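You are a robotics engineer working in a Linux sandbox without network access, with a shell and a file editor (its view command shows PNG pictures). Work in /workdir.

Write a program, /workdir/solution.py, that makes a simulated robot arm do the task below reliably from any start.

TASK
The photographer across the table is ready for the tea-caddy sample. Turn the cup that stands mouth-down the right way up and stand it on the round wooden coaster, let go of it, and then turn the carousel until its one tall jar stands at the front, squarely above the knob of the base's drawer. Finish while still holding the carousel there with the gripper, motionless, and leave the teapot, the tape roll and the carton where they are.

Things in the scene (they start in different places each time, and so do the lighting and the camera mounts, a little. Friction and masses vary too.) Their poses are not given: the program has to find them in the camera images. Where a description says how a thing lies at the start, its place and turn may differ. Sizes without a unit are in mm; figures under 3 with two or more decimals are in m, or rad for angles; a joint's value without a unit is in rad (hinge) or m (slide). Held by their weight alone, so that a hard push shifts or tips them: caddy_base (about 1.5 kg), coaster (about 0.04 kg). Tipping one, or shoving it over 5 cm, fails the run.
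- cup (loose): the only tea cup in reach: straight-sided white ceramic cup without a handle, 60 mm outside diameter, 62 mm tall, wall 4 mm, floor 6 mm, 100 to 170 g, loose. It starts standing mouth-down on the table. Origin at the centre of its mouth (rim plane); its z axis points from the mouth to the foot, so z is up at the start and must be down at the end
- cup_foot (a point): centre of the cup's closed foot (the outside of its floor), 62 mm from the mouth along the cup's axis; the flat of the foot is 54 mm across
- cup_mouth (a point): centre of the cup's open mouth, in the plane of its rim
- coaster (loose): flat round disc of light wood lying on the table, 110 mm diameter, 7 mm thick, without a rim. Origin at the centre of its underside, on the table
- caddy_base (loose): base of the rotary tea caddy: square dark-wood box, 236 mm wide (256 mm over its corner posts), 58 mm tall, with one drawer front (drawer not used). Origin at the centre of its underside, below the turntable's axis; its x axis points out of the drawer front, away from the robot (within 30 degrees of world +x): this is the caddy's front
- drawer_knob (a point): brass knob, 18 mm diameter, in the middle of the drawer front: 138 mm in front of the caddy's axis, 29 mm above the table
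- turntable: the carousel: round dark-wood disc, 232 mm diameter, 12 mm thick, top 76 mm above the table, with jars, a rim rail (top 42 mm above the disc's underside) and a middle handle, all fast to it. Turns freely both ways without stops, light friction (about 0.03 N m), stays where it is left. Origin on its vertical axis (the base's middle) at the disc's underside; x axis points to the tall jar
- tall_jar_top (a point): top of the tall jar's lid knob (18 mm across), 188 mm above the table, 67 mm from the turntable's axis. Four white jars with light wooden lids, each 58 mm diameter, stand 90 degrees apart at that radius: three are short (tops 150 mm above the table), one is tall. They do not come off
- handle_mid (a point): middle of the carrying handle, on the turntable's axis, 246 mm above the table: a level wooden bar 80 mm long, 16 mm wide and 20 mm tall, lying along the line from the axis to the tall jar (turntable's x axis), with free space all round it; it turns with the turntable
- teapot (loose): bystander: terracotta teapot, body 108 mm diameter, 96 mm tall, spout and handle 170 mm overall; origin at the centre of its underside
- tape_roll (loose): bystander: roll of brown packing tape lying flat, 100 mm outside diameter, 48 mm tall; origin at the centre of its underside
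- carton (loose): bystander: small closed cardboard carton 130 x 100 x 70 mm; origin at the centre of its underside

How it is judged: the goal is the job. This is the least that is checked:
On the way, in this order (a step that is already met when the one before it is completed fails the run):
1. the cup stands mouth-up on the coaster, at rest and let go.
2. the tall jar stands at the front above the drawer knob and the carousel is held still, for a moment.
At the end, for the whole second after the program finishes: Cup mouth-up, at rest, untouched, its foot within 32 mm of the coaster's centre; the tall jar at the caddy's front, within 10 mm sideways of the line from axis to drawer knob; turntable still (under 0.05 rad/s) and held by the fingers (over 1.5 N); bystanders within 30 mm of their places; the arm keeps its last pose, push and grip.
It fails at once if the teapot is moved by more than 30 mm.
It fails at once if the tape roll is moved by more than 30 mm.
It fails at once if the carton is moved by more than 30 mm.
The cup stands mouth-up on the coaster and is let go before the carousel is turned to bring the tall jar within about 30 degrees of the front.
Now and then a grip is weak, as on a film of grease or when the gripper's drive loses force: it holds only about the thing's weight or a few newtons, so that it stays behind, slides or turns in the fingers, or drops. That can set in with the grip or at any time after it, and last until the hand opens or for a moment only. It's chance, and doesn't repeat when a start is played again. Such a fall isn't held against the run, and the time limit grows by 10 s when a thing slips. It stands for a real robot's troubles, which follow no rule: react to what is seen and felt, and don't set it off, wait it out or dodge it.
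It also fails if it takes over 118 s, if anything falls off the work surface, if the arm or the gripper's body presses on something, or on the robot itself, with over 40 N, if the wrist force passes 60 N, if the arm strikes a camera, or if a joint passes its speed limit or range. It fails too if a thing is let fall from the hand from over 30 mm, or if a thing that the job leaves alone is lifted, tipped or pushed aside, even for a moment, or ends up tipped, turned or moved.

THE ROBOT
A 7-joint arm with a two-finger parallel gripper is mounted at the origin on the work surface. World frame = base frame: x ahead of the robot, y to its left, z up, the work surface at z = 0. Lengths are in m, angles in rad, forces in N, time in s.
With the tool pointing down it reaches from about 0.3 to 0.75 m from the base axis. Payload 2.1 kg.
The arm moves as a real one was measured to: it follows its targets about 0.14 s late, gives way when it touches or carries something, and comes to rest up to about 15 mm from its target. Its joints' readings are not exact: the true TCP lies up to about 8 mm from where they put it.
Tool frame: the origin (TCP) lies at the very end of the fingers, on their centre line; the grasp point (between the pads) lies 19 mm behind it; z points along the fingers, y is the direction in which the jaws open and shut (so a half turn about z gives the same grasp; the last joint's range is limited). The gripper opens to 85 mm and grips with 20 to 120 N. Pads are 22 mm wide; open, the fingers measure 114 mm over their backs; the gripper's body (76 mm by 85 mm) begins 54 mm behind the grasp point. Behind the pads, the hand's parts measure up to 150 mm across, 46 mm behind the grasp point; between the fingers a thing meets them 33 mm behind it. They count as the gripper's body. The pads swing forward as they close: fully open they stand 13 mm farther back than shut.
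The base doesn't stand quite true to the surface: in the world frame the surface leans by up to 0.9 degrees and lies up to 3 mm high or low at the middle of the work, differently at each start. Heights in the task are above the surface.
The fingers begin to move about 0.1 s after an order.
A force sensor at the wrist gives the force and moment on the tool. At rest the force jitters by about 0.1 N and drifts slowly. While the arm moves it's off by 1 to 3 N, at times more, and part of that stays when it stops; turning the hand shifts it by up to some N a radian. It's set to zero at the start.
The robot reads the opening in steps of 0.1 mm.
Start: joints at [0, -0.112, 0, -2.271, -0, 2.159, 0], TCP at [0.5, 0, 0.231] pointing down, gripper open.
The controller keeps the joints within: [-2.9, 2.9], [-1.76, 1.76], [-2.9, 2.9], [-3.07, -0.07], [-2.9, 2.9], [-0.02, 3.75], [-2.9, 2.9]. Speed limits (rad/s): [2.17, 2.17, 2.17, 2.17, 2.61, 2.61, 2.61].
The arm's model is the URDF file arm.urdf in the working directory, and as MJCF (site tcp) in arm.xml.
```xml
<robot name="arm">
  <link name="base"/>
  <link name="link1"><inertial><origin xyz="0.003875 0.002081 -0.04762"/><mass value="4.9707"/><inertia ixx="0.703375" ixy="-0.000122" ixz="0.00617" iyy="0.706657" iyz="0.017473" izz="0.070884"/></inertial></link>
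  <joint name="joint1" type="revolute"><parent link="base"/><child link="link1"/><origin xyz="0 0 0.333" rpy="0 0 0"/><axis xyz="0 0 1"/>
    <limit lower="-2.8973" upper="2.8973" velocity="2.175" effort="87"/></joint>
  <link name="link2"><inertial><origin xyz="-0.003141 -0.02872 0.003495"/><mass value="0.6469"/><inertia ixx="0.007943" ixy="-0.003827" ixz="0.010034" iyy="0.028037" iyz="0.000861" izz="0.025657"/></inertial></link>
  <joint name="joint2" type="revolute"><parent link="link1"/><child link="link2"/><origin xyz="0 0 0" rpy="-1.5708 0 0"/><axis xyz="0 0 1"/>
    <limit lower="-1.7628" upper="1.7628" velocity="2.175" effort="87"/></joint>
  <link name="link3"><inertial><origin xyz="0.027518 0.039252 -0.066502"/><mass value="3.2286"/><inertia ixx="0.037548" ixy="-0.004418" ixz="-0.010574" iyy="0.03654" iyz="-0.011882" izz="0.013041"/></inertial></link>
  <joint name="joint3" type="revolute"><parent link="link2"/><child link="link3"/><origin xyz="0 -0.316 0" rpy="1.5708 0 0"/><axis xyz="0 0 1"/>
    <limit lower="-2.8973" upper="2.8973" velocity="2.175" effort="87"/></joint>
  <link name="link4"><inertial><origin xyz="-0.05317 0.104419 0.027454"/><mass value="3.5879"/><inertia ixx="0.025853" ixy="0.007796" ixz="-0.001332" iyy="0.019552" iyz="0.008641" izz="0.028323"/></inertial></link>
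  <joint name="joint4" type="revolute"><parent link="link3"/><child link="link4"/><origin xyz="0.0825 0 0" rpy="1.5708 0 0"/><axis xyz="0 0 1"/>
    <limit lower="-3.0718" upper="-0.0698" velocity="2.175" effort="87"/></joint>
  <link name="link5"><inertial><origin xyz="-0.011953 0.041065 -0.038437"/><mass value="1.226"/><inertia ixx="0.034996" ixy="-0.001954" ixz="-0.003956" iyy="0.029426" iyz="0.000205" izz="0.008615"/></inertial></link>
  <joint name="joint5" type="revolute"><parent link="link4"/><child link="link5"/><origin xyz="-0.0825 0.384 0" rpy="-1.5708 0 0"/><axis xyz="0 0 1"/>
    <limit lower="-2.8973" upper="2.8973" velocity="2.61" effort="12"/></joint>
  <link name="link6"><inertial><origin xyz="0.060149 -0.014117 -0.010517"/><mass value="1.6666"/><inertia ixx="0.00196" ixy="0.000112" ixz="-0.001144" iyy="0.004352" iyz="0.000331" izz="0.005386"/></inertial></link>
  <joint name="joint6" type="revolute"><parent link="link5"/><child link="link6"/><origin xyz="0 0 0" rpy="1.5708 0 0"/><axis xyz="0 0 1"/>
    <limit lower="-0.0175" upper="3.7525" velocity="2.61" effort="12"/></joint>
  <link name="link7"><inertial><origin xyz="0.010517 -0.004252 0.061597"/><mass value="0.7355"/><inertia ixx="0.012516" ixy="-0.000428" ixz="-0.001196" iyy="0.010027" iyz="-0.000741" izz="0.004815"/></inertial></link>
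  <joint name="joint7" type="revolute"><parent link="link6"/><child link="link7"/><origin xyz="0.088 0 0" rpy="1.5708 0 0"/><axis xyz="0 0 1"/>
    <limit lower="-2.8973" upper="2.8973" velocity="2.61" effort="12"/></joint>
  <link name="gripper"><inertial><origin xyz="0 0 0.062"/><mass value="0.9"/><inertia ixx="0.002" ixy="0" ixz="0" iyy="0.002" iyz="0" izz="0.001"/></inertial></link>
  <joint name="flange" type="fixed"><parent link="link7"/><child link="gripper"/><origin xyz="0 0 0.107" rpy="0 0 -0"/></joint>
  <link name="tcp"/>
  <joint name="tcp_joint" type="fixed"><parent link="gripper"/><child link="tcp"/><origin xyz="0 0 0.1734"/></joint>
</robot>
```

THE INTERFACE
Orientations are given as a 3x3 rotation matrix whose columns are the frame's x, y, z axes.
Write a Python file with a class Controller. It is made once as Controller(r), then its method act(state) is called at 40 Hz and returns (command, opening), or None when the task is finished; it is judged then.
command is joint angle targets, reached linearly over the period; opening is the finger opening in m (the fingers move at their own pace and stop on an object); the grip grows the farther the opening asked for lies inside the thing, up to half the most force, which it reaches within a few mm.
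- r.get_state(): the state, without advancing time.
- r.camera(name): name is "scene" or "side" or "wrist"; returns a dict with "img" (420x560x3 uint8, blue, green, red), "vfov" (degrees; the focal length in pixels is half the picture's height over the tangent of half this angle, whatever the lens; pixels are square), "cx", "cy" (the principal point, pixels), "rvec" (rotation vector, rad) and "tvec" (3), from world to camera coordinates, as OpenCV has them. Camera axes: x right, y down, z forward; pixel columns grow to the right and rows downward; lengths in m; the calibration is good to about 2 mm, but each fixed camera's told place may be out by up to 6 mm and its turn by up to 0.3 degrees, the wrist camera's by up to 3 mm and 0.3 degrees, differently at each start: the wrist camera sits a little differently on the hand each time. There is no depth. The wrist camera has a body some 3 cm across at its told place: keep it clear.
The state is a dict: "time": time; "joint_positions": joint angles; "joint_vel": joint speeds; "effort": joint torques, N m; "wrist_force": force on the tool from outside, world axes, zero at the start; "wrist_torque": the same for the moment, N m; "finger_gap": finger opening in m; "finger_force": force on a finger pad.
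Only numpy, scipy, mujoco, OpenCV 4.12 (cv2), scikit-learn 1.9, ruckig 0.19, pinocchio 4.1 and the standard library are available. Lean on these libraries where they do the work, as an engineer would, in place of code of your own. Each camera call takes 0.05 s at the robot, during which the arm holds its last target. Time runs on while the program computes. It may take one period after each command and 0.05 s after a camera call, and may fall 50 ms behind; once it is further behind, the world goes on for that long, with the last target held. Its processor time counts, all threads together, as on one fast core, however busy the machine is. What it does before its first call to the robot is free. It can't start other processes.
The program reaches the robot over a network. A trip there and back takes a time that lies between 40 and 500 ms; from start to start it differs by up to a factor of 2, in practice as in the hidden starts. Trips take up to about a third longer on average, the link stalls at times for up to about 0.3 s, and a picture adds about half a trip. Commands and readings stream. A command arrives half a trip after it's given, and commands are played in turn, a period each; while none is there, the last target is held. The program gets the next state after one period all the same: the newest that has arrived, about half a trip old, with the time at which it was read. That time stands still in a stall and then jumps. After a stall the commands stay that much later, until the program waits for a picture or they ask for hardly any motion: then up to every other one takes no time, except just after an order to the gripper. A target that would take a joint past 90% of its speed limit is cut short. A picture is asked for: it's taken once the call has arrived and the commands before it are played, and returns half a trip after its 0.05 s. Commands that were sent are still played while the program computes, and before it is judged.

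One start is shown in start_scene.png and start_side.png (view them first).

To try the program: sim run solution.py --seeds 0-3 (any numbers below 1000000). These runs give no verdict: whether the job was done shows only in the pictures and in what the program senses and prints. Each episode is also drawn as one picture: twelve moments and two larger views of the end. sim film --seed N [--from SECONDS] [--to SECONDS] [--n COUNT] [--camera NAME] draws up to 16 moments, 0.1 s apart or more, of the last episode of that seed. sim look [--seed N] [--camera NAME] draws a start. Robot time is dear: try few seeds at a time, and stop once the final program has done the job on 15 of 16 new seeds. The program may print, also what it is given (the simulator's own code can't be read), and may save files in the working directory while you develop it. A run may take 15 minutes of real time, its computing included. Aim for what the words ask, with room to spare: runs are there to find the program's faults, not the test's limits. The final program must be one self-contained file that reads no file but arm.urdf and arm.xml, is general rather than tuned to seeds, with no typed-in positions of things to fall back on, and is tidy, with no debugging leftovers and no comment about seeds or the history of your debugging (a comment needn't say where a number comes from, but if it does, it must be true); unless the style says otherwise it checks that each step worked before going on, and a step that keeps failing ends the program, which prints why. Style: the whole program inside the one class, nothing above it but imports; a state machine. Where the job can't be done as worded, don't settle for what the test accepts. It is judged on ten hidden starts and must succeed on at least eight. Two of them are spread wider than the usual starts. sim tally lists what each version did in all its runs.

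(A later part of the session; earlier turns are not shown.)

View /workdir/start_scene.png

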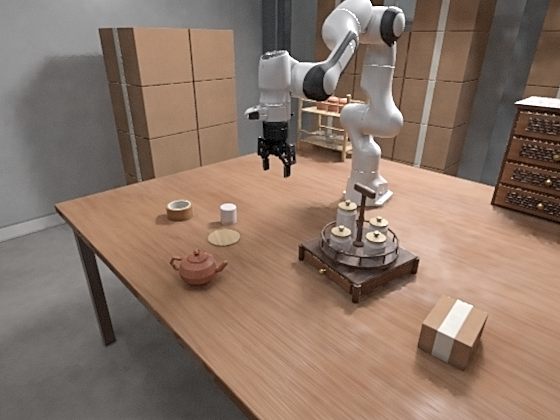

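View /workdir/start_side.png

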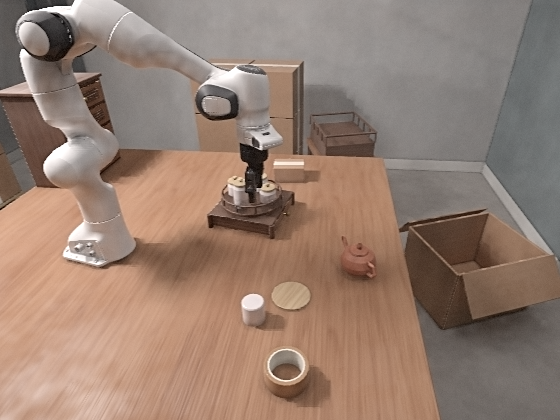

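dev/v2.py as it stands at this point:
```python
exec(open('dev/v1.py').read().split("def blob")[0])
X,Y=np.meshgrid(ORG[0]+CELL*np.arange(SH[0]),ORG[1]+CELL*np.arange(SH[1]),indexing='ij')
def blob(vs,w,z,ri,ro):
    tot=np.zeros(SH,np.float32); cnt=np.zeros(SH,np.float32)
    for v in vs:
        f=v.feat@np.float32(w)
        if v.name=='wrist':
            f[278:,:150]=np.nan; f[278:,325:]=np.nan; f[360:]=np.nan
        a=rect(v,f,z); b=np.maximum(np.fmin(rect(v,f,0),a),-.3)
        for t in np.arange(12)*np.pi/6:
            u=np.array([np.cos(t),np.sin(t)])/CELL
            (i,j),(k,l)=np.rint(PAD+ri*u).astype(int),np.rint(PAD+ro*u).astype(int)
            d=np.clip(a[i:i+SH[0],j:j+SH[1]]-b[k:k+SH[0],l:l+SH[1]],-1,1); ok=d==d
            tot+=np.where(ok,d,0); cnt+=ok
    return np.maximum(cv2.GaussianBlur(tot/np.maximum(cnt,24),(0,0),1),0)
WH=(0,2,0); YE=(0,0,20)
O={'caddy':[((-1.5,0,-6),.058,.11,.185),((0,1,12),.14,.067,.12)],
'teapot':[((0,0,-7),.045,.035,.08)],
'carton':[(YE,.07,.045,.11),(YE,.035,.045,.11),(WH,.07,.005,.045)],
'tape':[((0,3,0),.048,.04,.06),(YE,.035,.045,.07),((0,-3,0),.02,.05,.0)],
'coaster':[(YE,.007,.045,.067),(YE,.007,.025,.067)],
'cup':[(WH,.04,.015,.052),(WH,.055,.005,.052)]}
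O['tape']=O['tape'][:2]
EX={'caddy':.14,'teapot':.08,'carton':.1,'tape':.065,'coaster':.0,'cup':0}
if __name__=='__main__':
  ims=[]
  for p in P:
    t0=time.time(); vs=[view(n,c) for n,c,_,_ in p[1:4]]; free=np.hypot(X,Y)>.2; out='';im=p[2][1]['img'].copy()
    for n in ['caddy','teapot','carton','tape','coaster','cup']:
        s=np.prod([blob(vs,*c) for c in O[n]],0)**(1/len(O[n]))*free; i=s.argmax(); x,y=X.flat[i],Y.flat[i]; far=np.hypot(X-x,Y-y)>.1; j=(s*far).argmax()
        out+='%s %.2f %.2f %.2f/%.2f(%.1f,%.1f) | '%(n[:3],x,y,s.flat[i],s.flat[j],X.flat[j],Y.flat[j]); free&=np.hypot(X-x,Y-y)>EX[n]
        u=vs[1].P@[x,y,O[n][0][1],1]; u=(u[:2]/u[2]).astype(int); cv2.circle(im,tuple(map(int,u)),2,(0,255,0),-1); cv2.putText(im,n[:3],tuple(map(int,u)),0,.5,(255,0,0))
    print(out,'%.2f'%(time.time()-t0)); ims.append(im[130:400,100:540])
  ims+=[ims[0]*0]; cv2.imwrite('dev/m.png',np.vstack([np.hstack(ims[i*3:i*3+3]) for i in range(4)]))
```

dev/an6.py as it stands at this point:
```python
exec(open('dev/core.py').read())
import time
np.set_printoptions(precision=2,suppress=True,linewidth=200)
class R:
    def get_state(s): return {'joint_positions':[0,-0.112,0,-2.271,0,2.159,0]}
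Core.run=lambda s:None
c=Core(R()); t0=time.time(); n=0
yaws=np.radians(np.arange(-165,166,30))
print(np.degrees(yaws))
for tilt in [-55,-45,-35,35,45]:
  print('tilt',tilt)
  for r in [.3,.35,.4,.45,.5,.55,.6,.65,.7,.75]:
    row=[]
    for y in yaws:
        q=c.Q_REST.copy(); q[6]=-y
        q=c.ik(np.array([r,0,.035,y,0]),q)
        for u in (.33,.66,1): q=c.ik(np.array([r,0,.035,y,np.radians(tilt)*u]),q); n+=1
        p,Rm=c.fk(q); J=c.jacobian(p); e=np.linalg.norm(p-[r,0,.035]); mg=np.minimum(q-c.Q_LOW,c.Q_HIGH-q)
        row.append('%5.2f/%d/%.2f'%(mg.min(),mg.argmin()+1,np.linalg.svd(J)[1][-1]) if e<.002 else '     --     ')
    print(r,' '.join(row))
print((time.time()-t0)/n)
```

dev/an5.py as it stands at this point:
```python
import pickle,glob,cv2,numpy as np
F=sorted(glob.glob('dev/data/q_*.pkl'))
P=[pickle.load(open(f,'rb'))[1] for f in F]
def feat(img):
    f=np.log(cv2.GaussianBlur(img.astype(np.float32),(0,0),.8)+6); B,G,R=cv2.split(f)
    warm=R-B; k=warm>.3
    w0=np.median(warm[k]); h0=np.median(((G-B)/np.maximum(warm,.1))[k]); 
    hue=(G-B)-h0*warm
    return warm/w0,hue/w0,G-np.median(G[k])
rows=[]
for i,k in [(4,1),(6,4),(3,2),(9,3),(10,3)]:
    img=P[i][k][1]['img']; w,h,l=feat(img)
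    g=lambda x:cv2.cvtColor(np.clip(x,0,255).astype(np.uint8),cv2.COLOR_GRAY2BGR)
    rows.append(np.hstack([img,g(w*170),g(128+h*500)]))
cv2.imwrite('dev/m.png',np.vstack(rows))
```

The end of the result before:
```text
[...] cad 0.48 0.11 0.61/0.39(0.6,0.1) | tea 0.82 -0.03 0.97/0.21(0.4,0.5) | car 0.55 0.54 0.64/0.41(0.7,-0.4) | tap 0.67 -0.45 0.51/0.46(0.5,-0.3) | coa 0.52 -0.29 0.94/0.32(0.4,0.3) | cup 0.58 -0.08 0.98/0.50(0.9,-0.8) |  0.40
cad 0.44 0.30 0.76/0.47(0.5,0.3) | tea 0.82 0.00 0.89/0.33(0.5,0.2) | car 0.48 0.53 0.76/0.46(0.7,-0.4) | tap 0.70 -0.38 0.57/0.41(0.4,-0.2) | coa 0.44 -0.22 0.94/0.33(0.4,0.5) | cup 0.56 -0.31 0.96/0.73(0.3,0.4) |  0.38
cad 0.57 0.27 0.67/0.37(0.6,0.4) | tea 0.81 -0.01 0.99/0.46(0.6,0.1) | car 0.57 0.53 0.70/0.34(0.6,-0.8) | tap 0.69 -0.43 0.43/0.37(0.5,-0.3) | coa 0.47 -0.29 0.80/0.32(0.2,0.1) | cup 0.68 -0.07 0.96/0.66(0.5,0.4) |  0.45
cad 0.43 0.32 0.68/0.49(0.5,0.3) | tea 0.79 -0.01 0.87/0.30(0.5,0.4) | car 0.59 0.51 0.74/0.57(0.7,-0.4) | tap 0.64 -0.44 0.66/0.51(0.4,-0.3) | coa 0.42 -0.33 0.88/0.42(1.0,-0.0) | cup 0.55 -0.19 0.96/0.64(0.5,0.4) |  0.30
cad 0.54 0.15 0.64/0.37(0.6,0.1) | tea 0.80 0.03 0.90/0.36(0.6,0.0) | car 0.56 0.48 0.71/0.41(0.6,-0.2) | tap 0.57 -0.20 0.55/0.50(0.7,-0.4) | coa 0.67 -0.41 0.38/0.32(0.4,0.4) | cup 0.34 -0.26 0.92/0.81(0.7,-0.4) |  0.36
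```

```bash
cd /workdir; python - <<'E'
s=open('dev/v2.py').read()
s=s.replace("f=v.feat@np.float32(w)","f=np.maximum(v.feat@np.float32(w[:3])+w[3],0)").replace("b=np.maximum(np.fmin(rect(v,f,0),a),-.3)","b=np.fmin(rect(v,f,0),a)")
a=s.index("WH=");b=s.index("EX=")
s=s[:a]+'''WH=(0,3,0,-.9); YE=(0,0,16,.2)
O={'caddy':[((-1.5,0,-6,.2),.058,.11,.185),((0,1,12,0),.14,.067,.12)],
'teapot':[((0,0,-7,0),.045,.035,.08)],
'carton':[(YE,.07,.045,.11),(YE,.035,.045,.11),(WH,.07,.005,.045)],
'tape':[(WH,.044,.037,.06),(YE,.04,.046,.07),((0,-3,0,.3),.024,.05,.09)],
'coaster':[(YE,.007,.045,.067),(YE,.007,.025,.067)],
'cup':[(WH,.04,.015,.052),(WH,.055,.005,.052)]}
O['tape']=O['tape'][:2]
'''+s[b:]
s=s.replace("['caddy','teapot','carton','tape','coaster','cup']","['caddy','teapot','coaster','tape','carton','cup']").replace("'coaster':.0,","'coaster':.06,")
open('dev/v2.py','w').write(s)
E
python dev/v2.py
```

```text
cad 0.45 0.15 0.47/0.24(0.6,0.1) | tea 0.74 -0.03 0.95/0.26(0.6,0.2) | coa 0.55 -0.14 0.57/0.47(0.7,-0.4) | tap 0.71 -0.39 0.48/0.30(0.5,0.6) | car 0.53 0.54 0.51/0.30(0.7,-0.3) | cup 0.40 -0.20 0.94/0.50(0.9,-0.8) |  0.47
cad 0.52 0.21 0.63/0.36(0.6,0.1) | tea 0.83 -0.09 0.92/0.29(0.6,0.1) | coa 0.51 -0.26 0.88/0.50(0.6,-0.4) | tap 0.61 -0.44 0.56/0.35(0.6,0.6) | car 0.55 0.54 0.80/0.34(0.6,-0.8) | cup 0.64 -0.16 0.96/0.69(0.4,0.3) |  0.26
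cad 0.51 0.15 0.56/0.37(0.6,0.1) | tea 0.76 -0.03 0.99/0.31(0.5,0.0) | coa 0.60 -0.15 0.89/0.43(0.7,-0.4) | tap 0.53 0.60 0.37/0.36(0.7,-0.4) | car 0.59 0.62 0.45/0.35(0.5,0.6) | cup 0.39 -0.27 0.96/0.80(0.7,-0.4) |  0.24
cad 0.51 0.23 0.58/0.38(0.6,0.2) | tea 0.80 -0.03 0.81/0.29(0.6,0.2) | coa 0.59 -0.21 0.72/0.56(0.7,-0.4) | tap 0.68 -0.43 0.55/0.42(0.9,-0.8) | car 0.51 0.51 0.64/0.36(0.8,-0.8) | cup 0.38 -0.31 0.88/0.75(0.4,0.4) |  0.25
cad 0.48 0.12 0.50/0.28(0.5,0.0) | tea 0.78 0.01 0.98/0.38(0.6,0.0) | coa 0.40 -0.31 0.57/0.43(0.7,-0.4) | tap 0.68 -0.37 0.45/0.28(0.6,0.6) | car 0.58 0.58 0.49/0.31(0.6,-0.8) | cup 0.61 -0.09 0.96/0.50(0.8,-0.8) |  0.26
cad 0.47 0.30 0.72/0.53(0.6,0.3) | tea 0.81 0.03 0.93/0.32(0.6,0.4) | coa 0.55 -0.11 0.94/0.60(0.6,0.5) | tap 0.57 0.53 0.51/0.46(0.6,-0.5) | car 0.63 0.50 0.59/0.37(0.7,-0.8) | cup 0.69 -0.15 0.92/0.63(0.6,-0.4) |  0.25
cad 0.51 0.10 0.59/0.34(0.6,0.1) | tea 0.81 -0.02 0.96/0.17(0.4,0.2) | coa 0.52 -0.29 0.90/0.52(0.7,-0.4) | tap 0.67 -0.45 0.47/0.40(0.5,0.5) | car 0.55 0.54 0.57/0.28(0.6,-0.8) | cup 0.58 -0.08 0.95/0.50(0.9,-0.8) |  0.26
cad 0.43 0.30 0.74/0.49(0.5,0.3) | tea 0.82 0.00 0.88/0.29(0.5,0.2) | coa 0.44 -0.22 0.91/0.63(0.5,0.6) | tap 0.70 -0.38 0.53/0.38(0.5,0.5) | car 0.49 0.53 0.74/0.36(0.4,0.4) | cup 0.56 -0.30 0.89/0.64(0.4,0.5) |  0.34
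cad 0.56 0.27 0.62/0.40(0.6,0.3) | tea 0.81 -0.01 0.99/0.42(0.6,0.1) | coa 0.47 -0.29 0.71/0.41(0.7,-0.4) | tap 0.69 -0.43 0.35/0.30(0.6,0.5) | car 0.57 0.53 0.63/0.32(0.6,-0.8) | cup 0.67 -0.08 0.94/0.68(0.5,0.4) |  0.38
cad 0.43 0.32 0.60/0.45(0.5,0.3) | tea 0.78 -0.01 0.83/0.22(0.5,0.4) | coa 0.42 -0.33 0.80/0.54(0.6,-0.4) | tap 0.64 -0.44 0.54/0.35(0.9,-0.8) | car 0.59 0.51 0.64/0.33(0.6,-0.8) | cup 0.55 -0.19 0.94/0.67(0.3,0.3) |  0.26
cad 0.53 0.14 0.64/0.37(0.6,0.2) | tea 0.79 0.02 0.89/0.28(0.6,0.0) | coa 0.58 -0.20 0.93/0.47(0.6,0.5) | tap 0.67 -0.40 0.45/0.36(0.7,-0.8) | car 0.56 0.48 0.70/0.31(0.6,-0.8) | cup 0.34 -0.27 0.96/0.50(0.7,-0.8) |  0.25
```

```bash
cd /workdir; cat > dev/vision.py <<'E'
import itertools
from types import SimpleNamespace
from scipy.optimize import least_squares
class Vision(Core):
    CELL = 0.005
    GRID_X = np.arange(0.15, 0.96, CELL)
    GRID_Y = np.arange(-0.7, 0.7, CELL)
    WHITE = (0, 3, 0, -0.9)
    YELLOW = (0, 0, 16, 0.2)
    RED = (0, 0, -7, 0)
    DARK = (-2, 0, -7, 0.3)
    LID = (0.6, 0, 10, 0.3)
    CLUES = {"teapot": [(RED, 0.045, 0.035, 0.08)],
             "carton": [(YELLOW, 0.07, 0.045, 0.11), (YELLOW, 0.035, 0.045, 0.11), (WHITE, 0.07, 0.005, 0.045)],
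             "tape": [(WHITE, 0.044, 0.037, 0.06), (YELLOW, 0.04, 0.046, 0.07)],
             "coaster": [(YELLOW, 0.007, 0.045, 0.067), (YELLOW, 0.007, 0.035, 0.067)],
             "cup": [(WHITE, 0.04, 0.015, 0.052), (WHITE, 0.055, 0.005, 0.052)]}
    FOOTPRINT = {"caddy": 0.118, "teapot": 0.05, "carton": 0.05, "tape": 0.045, "coaster": 0.045, "cup": 0.025}
    def make_view(self, name, shot, state):
        image = shot["img"]
        focal = image.shape[0] / 2 / np.tan(np.radians(shot["vfov"]) / 2)
        lens = np.array([[focal, 0, shot["cx"]], [0, focal, shot["cy"]], [0, 0, 1]])
        rot = cv2.Rodrigues(np.asarray(shot["rvec"], float))[0]
        blue, green, red = cv2.split(cv2.log(cv2.GaussianBlur(image.astype(np.float32), (0, 0), 0.7) + 6))
        warmth, yellowness = red - blue, green - blue
        table = np.zeros(warmth.shape, bool)
        table[::4, ::4] = warmth[::4, ::4] > 0.25
        level, warm, hue = (float(np.median(v)) for v in (green[table], warmth[table], yellowness[table] / warmth[table]))
        channels = np.dstack([green - level, 1 - warmth / warm, (yellowness - hue * warmth) / warm])
        view = SimpleNamespace(img=image, matrix=lens @ np.c_[rot, shot["tvec"]], focal=focal, eye=-rot.T @ shot["tvec"], channels=channels)
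        if name == "wrist":
            view.hub, view.hand = self.fk(state["joint_positions"])
            half = state["finger_gap"] / 2
            tip = self.HUB - 7.3 * half**2
            finger = self.box((-0.014, 0.014), (half, half + 0.018), (tip - 0.04, tip))
            linkage = np.array([(x, y, z) for x in (-0.02, 0.02) for y, z in
                                ((half - 0.001, tip - 0.039), (half + 0.03, tip - 0.039), (0.075, -0.09), (0, -0.09))])
            palm = self.box((-0.038, 0.038), (-0.043, 0.043), (-0.1, -0.085))
            mask = np.zeros(warmth.shape, np.uint8)
            for part in (finger, linkage, finger * (1, -1, 1), linkage * (1, -1, 1), palm):
                pixels = self.project(view, view.hub + part @ view.hand.T)
                cv2.fillConvexPoly(mask, cv2.convexHull(np.rint(pixels).astype(np.int32)), 1)
            channels[cv2.dilate(mask, np.ones((13, 13), np.uint8)) > 0] = np.nan
        return view
    @staticmethod
    def box(*ranges):
        return np.array(list(itertools.product(*ranges)), float)
    @staticmethod
    def circle(radius, count=12):
        angle = np.arange(count) * 2 * np.pi / count
        return radius * np.c_[np.cos(angle), np.sin(angle)]
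    @classmethod
    def cylinder(cls, radius, low, high):
        return np.vstack([np.c_[cls.circle(radius, 40), np.full(40, z)] for z in (low, high)])
    @staticmethod
    def spin(yaw):
        c, s = np.cos(yaw), np.sin(yaw)
        return np.array([[c, -s, 0], [s, c, 0], [0, 0, 1]])
    @staticmethod
    def project(view, points):
        image = points @ view.matrix[:, :3].T + view.matrix[:, 3]
        return image[..., :2] / image[..., 2:]
    def contrast(self, views, colour, height, outlines, window=None):
        xs, ys = window or (self.GRID_X, self.GRID_Y)
        pad, layers = 36, []
        for view in views:
            shade = np.maximum(view.channels @ np.float32(colour[:3]) + np.float32(colour[3]), 0)
            planes = []
            for z in (height, 0):
                to_world = [[0, self.CELL, xs[0] - pad * self.CELL], [self.CELL, 0, ys[0] - pad * self.CELL], [0, 0, z], [0, 0, 1]]
                planes.append(cv2.warpPerspective(shade, view.matrix @ to_world, (len(ys) + 2 * pad, len(xs) + 2 * pad),
                                                  flags=cv2.INTER_LINEAR | cv2.WARP_INVERSE_MAP, borderValue=np.nan))
            layers.append((planes[0], np.fmin(*planes)))
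        maps = []
        for inner, outer in outlines:
            cells = np.rint(pad + np.c_[inner, outer] / self.CELL).astype(int)
            steps = np.array([top[i:i + len(xs), j:j + len(ys)] - around[k:k + len(xs), m:m + len(ys)]
                              for top, around in layers for i, j, k, m in cells])
            seen = steps == steps
            mean = np.clip(steps, -1, 1).sum(0, where=seen) / np.maximum(seen.sum(0, dtype=np.float32), 0.6 * len(steps))
            maps.append(np.maximum(cv2.GaussianBlur(mean, (0, 0), 0.8), 1e-3))
        return np.array(maps)
    def spots(self, views, name, free):
        maps = [self.contrast(views, colour, z, [(self.circle(inner), self.circle(outer))])[0] for colour, z, inner, outer in self.CLUES[name]]
        score = np.prod(maps, 0) ** (1 / len(maps)) * free
        found = []
        for _ in range(3):
            i, j = np.unravel_index(score.argmax(), score.shape)
            found.append((score[i, j], np.array([self.GRID_X[i], self.GRID_Y[j]])))
            score = score * self.outside(found[-1][1], 0.07)
        return found
    def outside(self, centre, radius):
        return np.hypot(self.GRID_X[:, None] - centre[0], self.GRID_Y - centre[1]) > radius
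    def fit(self, views, parts, guess, spread, reach=(0.012, 0.006, 0.003), draw=None):
        """parts: (points, colour weights, place); place(x) -> rotation, origin"""
        x = guess = np.array(guess, float)
        for span in reach:
            edges = []
            for view, (points, colour, place) in itertools.product(views, parts):
                rot, origin = place(x)
                pixels = self.project(view, origin + points @ rot.T)
                hull = cv2.convexHull(pixels.astype(np.float32), returnPoints=False)[:, 0]
                start, end = hull, np.roll(hull, -1)
                side = pixels[end] - pixels[start]
                length = np.linalg.norm(side, axis=1)
                along = (np.arange(48) + 0.5) / 48 * length.sum()
                k = np.searchsorted(np.cumsum(length), along)
                share = (1 - (np.cumsum(length)[k] - along) / length[k])[:, None]
                normal = side[k, ::-1] * (1, -1) / length[k, None]
                base = pixels[start[k]] + share * side[k]
                scale = view.focal / np.linalg.norm(origin - view.eye)
                count = int(max(span * scale, 2)) + 2
                offset = np.arange(-count, count + 1.0)
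                probe = (base[:, None] + offset[:, None] * normal[:, None]).astype(np.float32)
                profile = cv2.remap(view.channels, probe, None, cv2.INTER_LINEAR, borderValue=(np.nan,) * 3) @ np.float32(colour)
                drop = profile[:, :-2] - profile[:, 2:]
                seen = np.isfinite(drop[:, count - 2:count + 1]).all(1)
                drop = np.nan_to_num(drop)
                best = (drop[:, 1:-1] * np.exp(-0.5 * (offset[2:-2] / count) ** 2)).argmax(1) + 1
                before, peak, after = (drop[np.arange(48), best + d] for d in (-1, 0, 1))
                shift = offset[best + 1] + np.clip((after - before) / np.maximum(2 * (2 * peak - before - after), 1e-6), -0.5, 0.5)
                local = points[start[k]] + share * (points[end[k]] - points[start[k]])
                edges.append((view, place, local, normal, base + shift[:, None] * normal, np.clip(peak / 0.15, 0, 1) * seen, seen))
            def misfit(x):
                out = []
                for view, place, local, normal, found, _, _ in edges:
                    rot, origin = place(x)
                    out.append(((self.project(view, origin + local @ rot.T) - found) * normal).sum(1))
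                return np.concatenate(out)
            weight = np.concatenate([e[5] for e in edges])
            x = least_squares(lambda x: np.r_[misfit(x) * weight, (x - guess) / spread], x, loss="cauchy",
                              f_scale=span / 0.004, x_scale=spread, max_nfev=12, ftol=1e-3).x
        seen = np.concatenate([e[6] for e in edges])
        support = (weight * np.exp(-0.5 * (misfit(x) / 1.5) ** 2)).sum() / max(seen.sum(), 0.5 * len(seen))
        self.edges=[(e[0],self.project(e[0],e[1](x)[1]+e[2]@e[1](x)[0].T),e[4],e[5]) for e in edges]
        return x, support
    def find_base(self, views):
        normals = np.repeat(self.circle(1, 4), 4, 0)
        rim = normals[:, ::-1] * np.tile([-0.1, -0.06, 0.06, 0.1], 4)[:, None]
        yaws = np.radians(np.arange(-45, 45, 10))
        maps = self.contrast(views, self.DARK, 0.058, [[(rim + d * normals) @ self.spin(yaw)[:2, :2].T for d in (0.108, 0.134)] for yaw in yaws])
        k, i, j = np.unravel_index(maps.argmax(), maps.shape)
        part = (self.box((-.118,.118),(-.118,.118),(.01,.058)), (-0.5, 0, -2), lambda x: (self.spin(x[3]), x[:3]))
        g=[self.GRID_X[i], self.GRID_Y[j], 0, yaws[k]]
        far=self.outside(g,.06); print('base',np.array(g),maps.max(),(maps*far).max(),end=' ')
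        return self.fit(views, [part], g, (0.03, 0.03, 0.003, 0.3))
def drawn(c,view,zoom=3,size=(130,130)):
    E=[e for e in c.edges if e[0] is view]; ctr=np.vstack([e[1] for e in E]).mean(0)
    M=np.array([[zoom,0,zoom*(size[0]/2-ctr[0])],[0,zoom,zoom*(size[1]/2-ctr[1])]])
    im=view.img.copy(); im[np.isnan(view.channels[...,0])]//=2; im[np.isnan(view.channels[...,0]),0]+=60
    im=cv2.warpAffine(im,M,(int(size[0]*zoom),int(size[1]*zoom)),flags=cv2.INTER_CUBIC)
    for _,m,f,w in E:
        for a,b,ww in zip(m,f,w):
            cv2.circle(im,tuple(map(int,np.rint(M@[*a,1]))),1,(0,255,0),-1)
            if ww>.3: cv2.circle(im,tuple(map(int,np.rint(M@[*b,1]))),1,(255,0,0),-1)
    return im
def sheet(ims,n,f='dev/m.png'):
    ims=list(ims); ims+=[ims[0]*0]*(-len(ims)%n); cv2.imwrite(f,np.vstack([np.hstack(ims[i:i+n]) for i in range(0,len(ims),n)]))
E
cat > dev/v3.py <<'E'
exec(open('dev/core.py').read()); exec(open('dev/vision.py').read())
import pickle,glob,time
np.set_printoptions(precision=3,suppress=True,linewidth=200)
class R:
    def get_state(s): return {'joint_positions':[0,-0.112,0,-2.271,0,2.159,0]}
Core.run=lambda s:None
c=Vision(R()); F=sorted(glob.glob('dev/data/q_*.pkl')); P=[pickle.load(open(f,'rb'))[1] for f in F]
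if __name__=='__main__':
  ims=[];bases=[]
  for p in P:
    t0=time.time(); V=[c.make_view(n,s,st) for n,s,st,_ in p]; vs=V[1:4]
    x,sup=c.find_base(vs); print(x,round(sup,2),'%.2f'%(time.time()-t0)); bases.append(x)
    ims+=[drawn(c,vs[0],1,(280,280)),drawn(c,vs[1],1.4,(200,200))]
    free=c.outside(x,.14)&c.outside((0,0),.22)&~c.outside((0,0),.93)
    S={n:c.spots(vs,n,free) for n in c.CLUES}; names=list(S); res=[]
    for pick in itertools.product(*S.values()):
        if all(np.linalg.norm(a[1]-b[1])>c.FOOTPRINT[m]+c.FOOTPRINT[n] for (m,a),(n,b) in itertools.combinations(zip(names,pick),2)): res.append((np.prod([a[0] for a in pick]),pick))
    res.sort(key=lambda r:-r[0]); print('   ',[(n,round(float(a[0]),2),np.round(a[1],2).tolist()) for n,a in zip(names,res[0][1])],round(res[1][0]/res[0][0],2),[n for n,a,b in zip(names,res[0][1],res[1][1]) if a is not b],'%.2f'%(time.time()-t0))
  sheet(ims,6); pickle.dump(bases,open('dev/bases.pkl','wb'))
E
python dev/v3.py
```

View /workdir/dev/m.png

```text
base [ 0.455  0.16   0.    -0.436] 0.69906247 0.48131478 [ 0.45   0.167 -0.003 -0.429] 0.43 0.40
    [('teapot', 0.96, [0.74, -0.02]), ('carton', 0.52, [0.53, 0.54]), ('tape', 0.49, [0.72, -0.39]), ('coaster', 0.56, [0.55, -0.14]), ('cup', 0.95, [0.4, -0.2])] 0.62 ['carton'] 0.67
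base [ 0.56   0.21   0.    -0.262] 0.67251956 0.5874481 [ 0.555  0.207 -0.    -0.282] 0.28 0.21
    [('teapot', 0.98, [0.83, -0.08]), ('carton', 0.81, [0.55, 0.55]), ('tape', 0.55, [0.61, -0.43]), ('coaster', 0.87, [0.51, -0.25]), ('cup', 0.96, [0.64, -0.16])] 0.74 ['cup'] 0.50
base [ 0.51   0.145  0.    -0.436] 0.74179643 0.5863266 [ 0.504  0.154 -0.006 -0.437] 0.52 0.20
    [('teapot', 1.0, [0.76, -0.03]), ('carton', 0.69, [0.54, 0.61]), ('tape', 0.37, [0.7, -0.42]), ('coaster', 0.89, [0.61, -0.15]), ('cup', 0.97, [0.39, -0.26])] 0.61 ['carton'] 0.43
base [0.5   0.24  0.    0.262] 0.6789446 0.4883957 [ 0.503  0.241 -0.004  0.29 ] 0.55 0.21
    [('teapot', 0.81, [0.8, -0.02]), ('carton', 0.66, [0.51, 0.51]), ('tape', 0.55, [0.69, -0.42]), ('coaster', 0.7, [0.6, -0.2]), ('cup', 0.88, [0.37, -0.31])] 0.86 ['cup'] 0.44
base [0.48  0.13  0.    0.262] 0.7259518 0.53927946 [ 0.488  0.123 -0.     0.273] 0.51 0.19
    [('teapot', 0.98, [0.78, 0.01]), ('carton', 0.5, [0.59, 0.59]), ('tape', 0.46, [0.69, -0.37]), ('coaster', 0.56, [0.4, -0.31]), ('cup', 0.97, [0.61, -0.09])] 0.59 ['carton'] 0.43
base [ 0.48   0.325  0.    -0.262] 0.7674442 0.5897102 [ 0.477  0.321  0.008 -0.219] 0.41 0.20
    [('teapot', 0.93, [0.82, 0.04]), ('carton', 0.76, [0.58, 0.52]), ('tape', 0.5, [0.65, -0.45]), ('coaster', 0.94, [0.55, -0.11]), ('cup', 0.93, [0.69, -0.15])] 0.62 ['carton'] 0.43
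base [0.495 0.12  0.    0.262] 0.4983633 0.4682267 [ 0.5    0.117 -0.006  0.313] 0.37 0.20
    [('teapot', 0.97, [0.81, -0.02]), ('carton', 0.58, [0.55, 0.54]), ('tape', 0.5, [0.67, -0.45]), ('coaster', 0.9, [0.52, -0.28]), ('cup', 0.96, [0.59, -0.08])] 0.56 ['carton', 'tape'] 0.43
base [ 0.435  0.315  0.    -0.262] 0.7262424 0.52715284 [ 0.429  0.312  0.005 -0.266] 0.53 0.20
    [('teapot', 0.88, [0.82, 0.0]), ('carton', 0.76, [0.53, 0.53]), ('tape', 0.54, [0.71, -0.37]), ('coaster', 0.91, [0.44, -0.21]), ('cup', 0.9, [0.56, -0.3])] 0.83 ['carton'] 0.43
base [ 0.57   0.275  0.    -0.436] 0.69562227 0.5635703 [ 0.557  0.268  0.    -0.402] 0.56 0.20
    [('teapot', 0.99, [0.81, -0.0]), ('carton', 0.64, [0.58, 0.54]), ('tape', 0.37, [0.69, -0.43]), ('coaster', 0.7, [0.47, -0.28]), ('cup', 0.98, [0.67, -0.07])] 0.72 ['carton'] 0.44
base [ 0.47   0.345  0.    -0.611] 0.64717007 0.61155754 [ 0.468  0.34  -0.005 -0.622] 0.32 0.20
    [('teapot', 0.84, [0.78, -0.0]), ('carton', 0.65, [0.6, 0.52]), ('tape', 0.56, [0.64, -0.44]), ('coaster', 0.79, [0.42, -0.32]), ('cup', 0.95, [0.55, -0.19])] 0.79 ['cup'] 0.43
base [ 0.53   0.13   0.    -0.262] 0.707398 0.5449424 [ 0.525  0.141  0.003 -0.217] 0.56 0.20
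    [('teapot', 0.9, [0.79, 0.02]), ('carton', 0.71, [0.56, 0.49]), ('tape', 0.48, [0.67, -0.4]), ('coaster', 0.93, [0.58, -0.2]), ('cup', 0.97, [0.34, -0.26])] 0.79 ['carton'] 0.43
```

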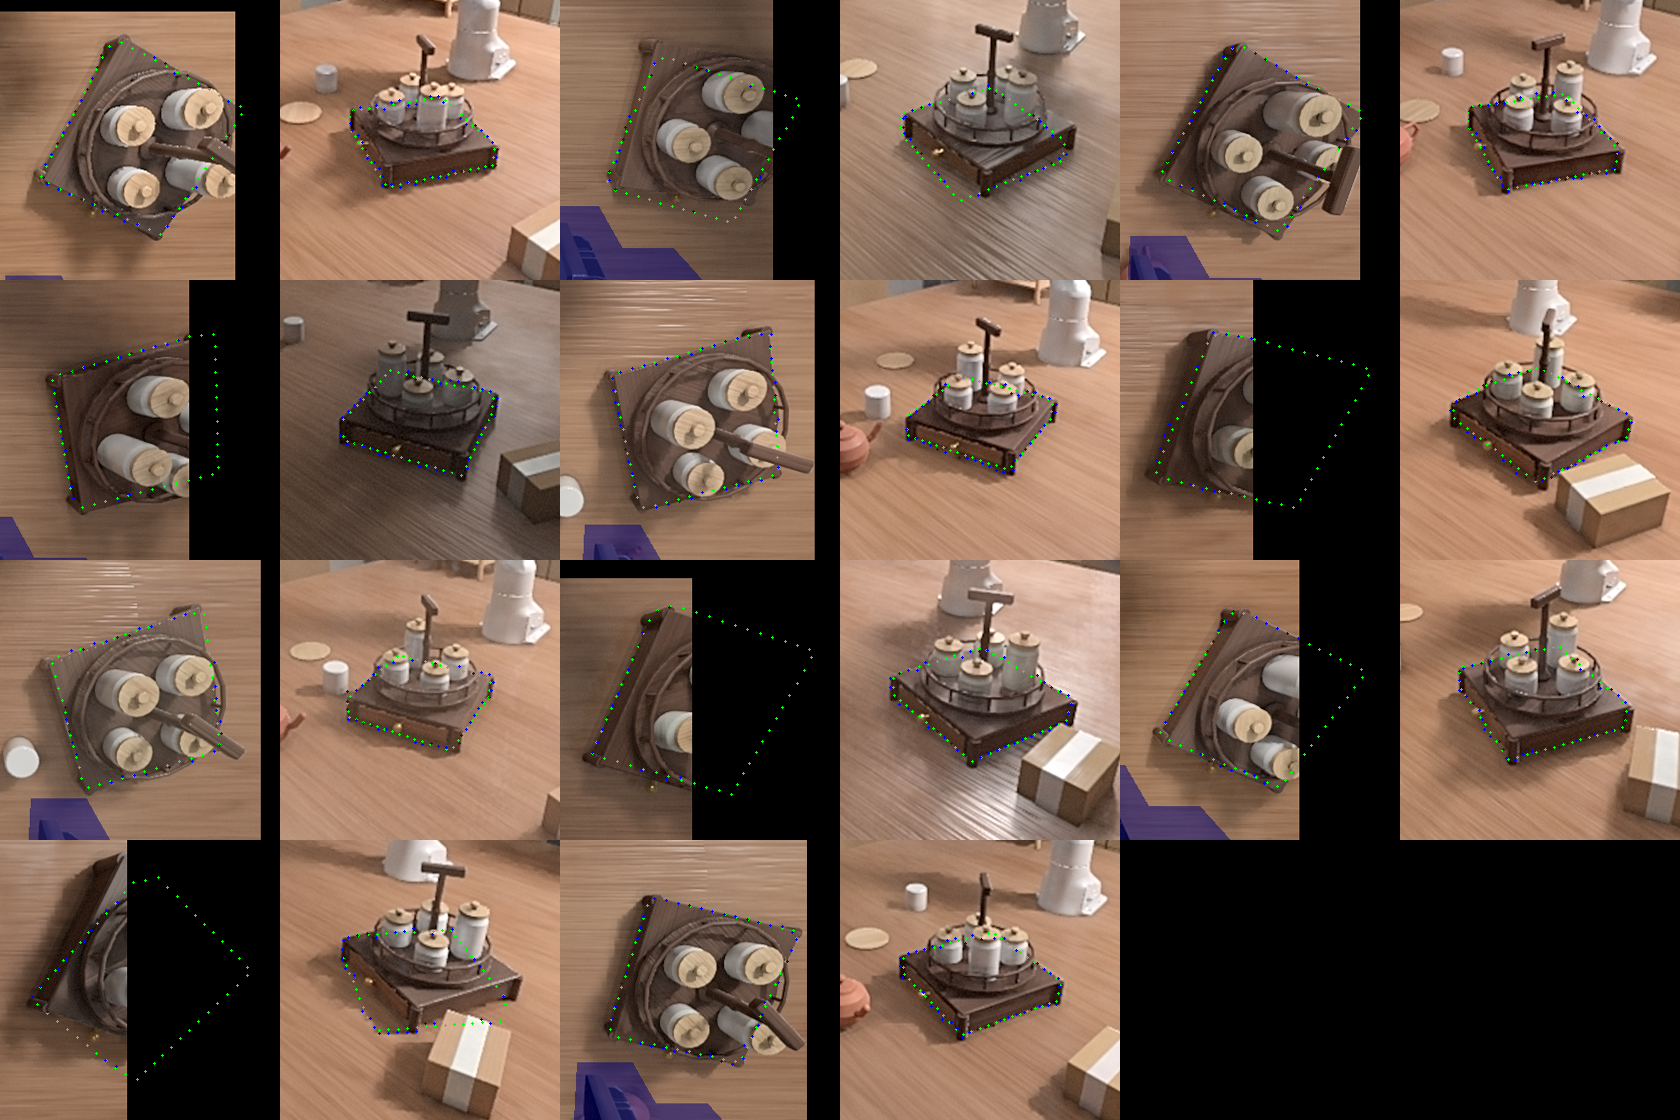

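```bash
cd /workdir; python - <<'E'
import cv2,numpy as np,pickle,glob
F=sorted(glob.glob('dev/data/q_*.pkl')); P=[pickle.load(open(f,'rb'))[1] for f in F]
a=cv2.resize(cv2.imread('dev/looks/0_wrist.png')[60:360,300:560],None,fx=2.5,fy=2.5,interpolation=cv2.INTER_CUBIC)
b=cv2.resize(P[9][2][1]['img'][175:325,320:470],None,fx=5,fy=5,interpolation=cv2.INTER_CUBIC)
cv2.imwrite('dev/m.png',np.hstack([a,b]))
E
```

View /workdir/dev/m.png

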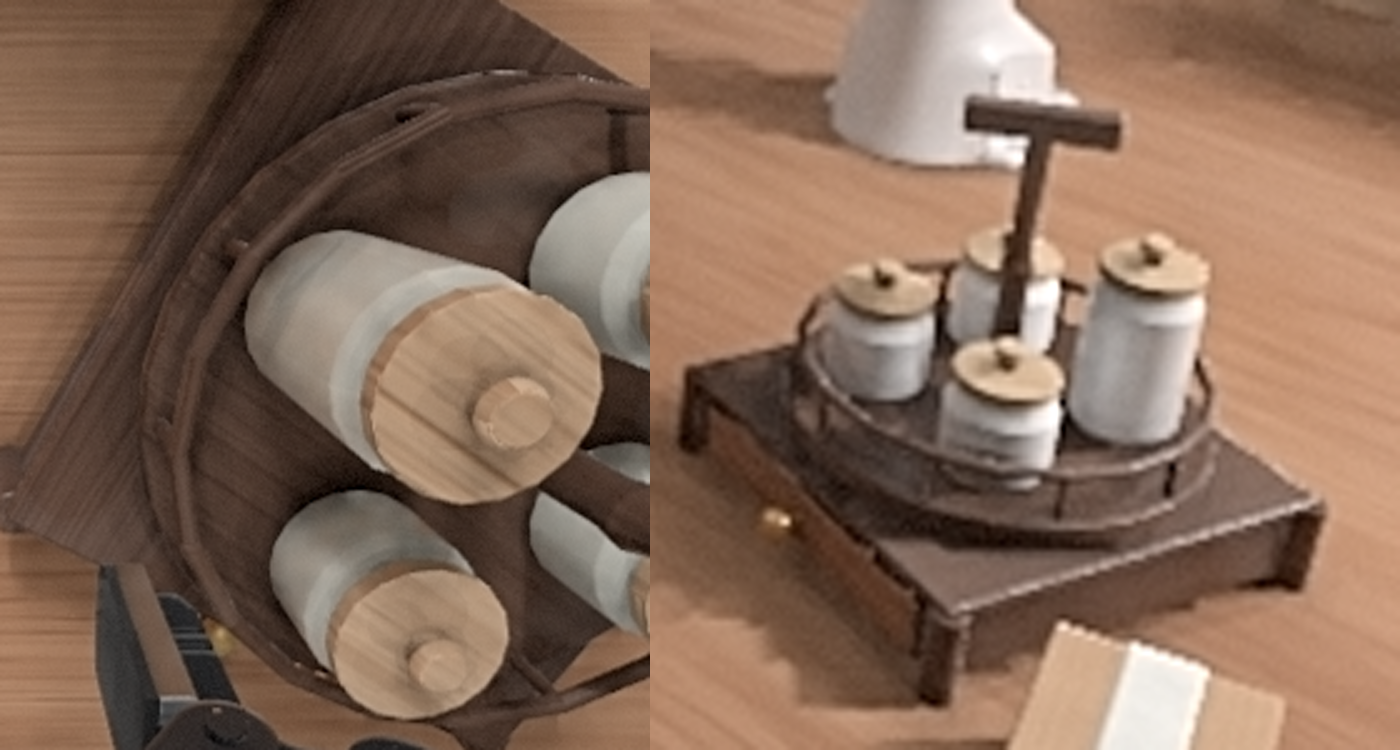

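```bash
cd /workdir; cat > dev/v4.py <<'E'
exec(open('dev/v3.py').read().split("if __name__")[0])
from scipy import ndimage
LID=(0.5,0,10,.25)
def find_carousel(self,views):
    ring=[(self.circle(.019),self.circle(.038))]
    short,tall=(self.contrast(views,LID,z-.012,ring)[0] for z in (.150,.188))
    angles=np.arange(48)*np.pi/24
    cells=np.rint(self.circle(.067,48)/self.CELL).astype(int)
    short,tall=([np.roll(m,-c,(0,1)) for c in cells] for m in (short,tall))
    maps=np.array([tall[k]+short[k-12]+short[k-24]+short[k-36] for k in range(48)])/4
    k,i,j=np.unravel_index(maps.argmax(),maps.shape); g=np.array([self.GRID_X[i],self.GRID_Y[j],0,angles[k]])
    print(g,'%.2f far %.2f other %.2f'%(maps.max(),(maps*self.outside(g,.04)).max(),max(maps[k-d].max() for d in (12,24,36))),end=' ')
    return g
def jars(self,lr=.027,drop=.012):
    parts=[]
    for k,top in enumerate((.188,.15,.15,.15)):
        pts=np.vstack([self.cylinder(.029,.078,top-drop-.018),self.cylinder(lr,top-drop-.005,top-drop)])+self.spin(k*np.pi/2)@(.067,0,0)
        parts.append((pts,(.5,0,1),lambda x:(self.spin(x[3]),x[:3])))
    return parts
if __name__=='__main__':
  ims=[];G=[]
  for p in P:
    t0=time.time(); V=[c.make_view(n,s,st) for n,s,st,_ in p]; vs=V[1:5]
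    g=find_carousel(c,vs); print('%.2f'%(time.time()-t0)); G.append((V,g))
    for v in (V[4],V[5]):
        t0=time.time(); x,s=c.fit([v],jars(c),g,(.02,.02,.006,.2)); ims.append(drawn(c,v,1.6,(175,175)))
        print('    ',x*[1000,1000,1000,57.3],round(s,2),'%.2f'%(time.time()-t0),[round(c.fit([v],jars(c),g+[0,0,0,k*np.pi/2],(.02,.02,.006,.2))[1],2) for k in (1,2,3)])
  sheet(ims,6)
  for lr in (.026,.027,.028):
    for drop in (.008,.011,.014,.017):
        o=np.array([np.r_[c.fit([V[4]],jars(c,lr,drop),g,(.02,.02,.006,.2))] for V,g in G]); print(lr,drop,o[:,2].mean(),o[:,2].std(),o[:,4].mean())
E
python dev/v4.py
```

View /workdir/dev/m.png

```text
[0.445 0.165 0.    1.047] 0.65 far 0.46 other 0.48 0.25
     [445.931 171.059  -4.136  58.603] 0.93 0.04 [np.float64(0.76), np.float64(0.71), np.float64(0.69)]
     [439.698 172.635  -4.071  58.583] 0.89 0.03 [np.float64(0.67), np.float64(0.7), np.float64(0.66)]
[0.52  0.205 0.    1.702] 0.77 far 0.49 other 0.58 0.16
     [517.947 208.142   6.425  95.913] 0.88 0.03 [np.float64(0.65), np.float64(0.67), np.float64(0.67)]
     [518.112 207.182   6.686  95.907] 0.89 0.03 [np.float64(0.67), np.float64(0.67), np.float64(0.67)]
[0.505 0.155 0.    3.011] 0.81 far 0.53 other 0.63 0.13
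     [503.997 154.59    2.8   173.068] 0.88 0.03 [np.float64(0.65), np.float64(0.66), np.float64(0.66)]
     [505.033 159.775   2.297 173.225] 0.86 0.03 [np.float64(0.69), np.float64(0.62), np.float64(0.61)]
[0.505 0.245 0.    5.236] 0.70 far 0.47 other 0.55 0.12
     [503.272 244.964   3.086 295.597] 0.93 0.03 [np.float64(0.71), np.float64(0.71), np.float64(0.71)]
     [500.974 247.133   3.513 295.464] 0.94 0.03 [np.float64(0.69), np.float64(0.69), np.float64(0.69)]
[0.485 0.125 0.    4.451] 0.63 far 0.42 other 0.51 0.13
     [487.24  124.638   1.692 253.933] 0.93 0.03 [np.float64(0.72), np.float64(0.7), np.float64(0.71)]
     [485.394 123.24    2.855 253.835] 0.94 0.03 [np.float64(0.85), np.float64(0.72), np.float64(0.8)]
[0.47  0.315 0.    3.534] 0.82 far 0.59 other 0.66 0.13
     [468.76  315.163   3.216 203.965] 0.8 0.03 [np.float64(0.61), np.float64(0.62), np.float64(0.65)]
     [465.224 318.325   3.838 203.941] 0.8 0.03 [np.float64(0.6), np.float64(0.6), np.float64(0.69)]
[0.495 0.115 0.    4.189] 0.84 far 0.50 other 0.65 0.12
     [496.251 115.467   1.043 238.254] 0.89 0.03 [np.float64(0.7), np.float64(0.7), np.float64(0.7)]
     [493.944 117.538   1.273 238.545] 0.91 0.03 [np.float64(0.88), np.float64(0.73), np.float64(0.78)]
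[0.435 0.315 0.    1.963] 0.84 far 0.58 other 0.66 0.12
     [435.795 314.699   3.962 111.007] 0.84 0.03 [np.float64(0.76), np.float64(0.67), np.float64(0.66)]
     [434.411 317.323   6.11  111.117] 0.88 0.03 [np.float64(0.77), np.float64(0.77), np.float64(0.76)]
[0.555 0.265 0.    3.142] 0.77 far 0.53 other 0.61 0.12
     [555.822 268.291   4.463 183.374] 0.81 0.03 [np.float64(0.62), np.float64(0.66), np.float64(0.62)]
     [550.885 270.446   4.029 183.378] 0.84 0.03 [np.float64(0.64), np.float64(0.66), np.float64(0.65)]
[0.425 0.335 0.    2.094] 0.66 far 0.46 other 0.50 0.12
     [423.19  337.115   1.059 121.281] 0.85 0.03 [np.float64(0.81), np.float64(0.67), np.float64(0.69)]
     [423.602 338.417   1.678 121.354] 0.88 0.03 [np.float64(0.77), np.float64(0.74), np.float64(0.74)]
[0.525 0.14  0.    0.785] 0.88 far 0.57 other 0.66 0.13
     [523.793 145.346   0.984  47.842] 0.87 0.03 [np.float64(0.63), np.float64(0.69), np.float64(0.68)]
     [523.661 143.267   0.559  47.84 ] 0.9 0.03 [np.float64(0.67), np.float64(0.73), np.float64(0.71)]
0.026 0.008 0.0013959020181745212 0.0024606507982126973 0.8641928077225557
0.026 0.011 0.0043909637115021475 0.002470875283754068 0.8794118466443742
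0.026 0.014 0.007336479925340363 0.002511361399510127 0.8895351023146482
0.026 0.017 0.010268290500353654 0.0024914929596697227 0.8906563807421786
0.027 0.008 -0.00176009358940164 0.0025357899391812494 0.8490396414331483
0.027 0.011 0.001233254689482849 0.002560291801076144 0.868508896228252
0.027 0.014 0.004233109995755876 0.002596022370369274 0.8841078850014807
0.027 0.017 0.007232537406486305 0.002652327176111789 0.8944706740127615
0.028 0.008 -0.005593280568553954 0.002863724972683599 0.8194351842125461
0.028 0.011 -0.0025737336175518906 0.0028349531389849497 0.8394337308122023
0.028 0.014 0.0004355914604159867 0.002854115462725553 0.8598648402032878
0.028 0.017 0.003471901674152489 0.002919677011136261 0.8763666657185613
```

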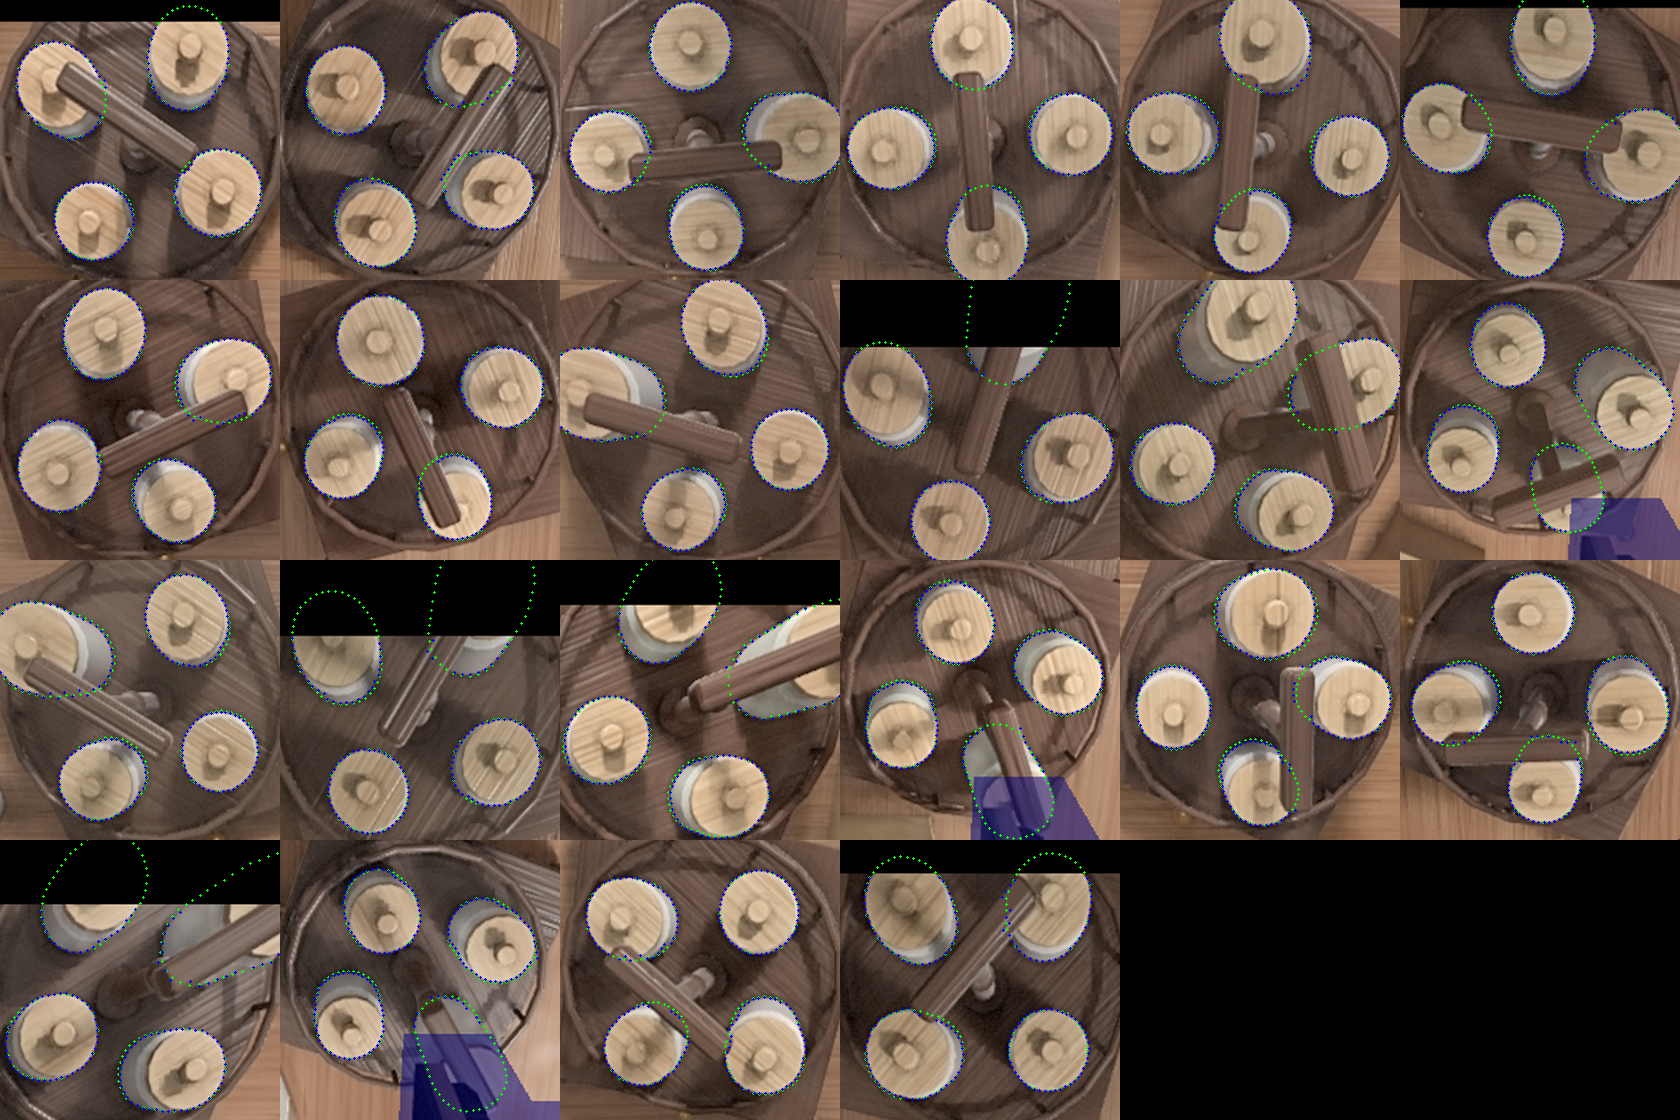

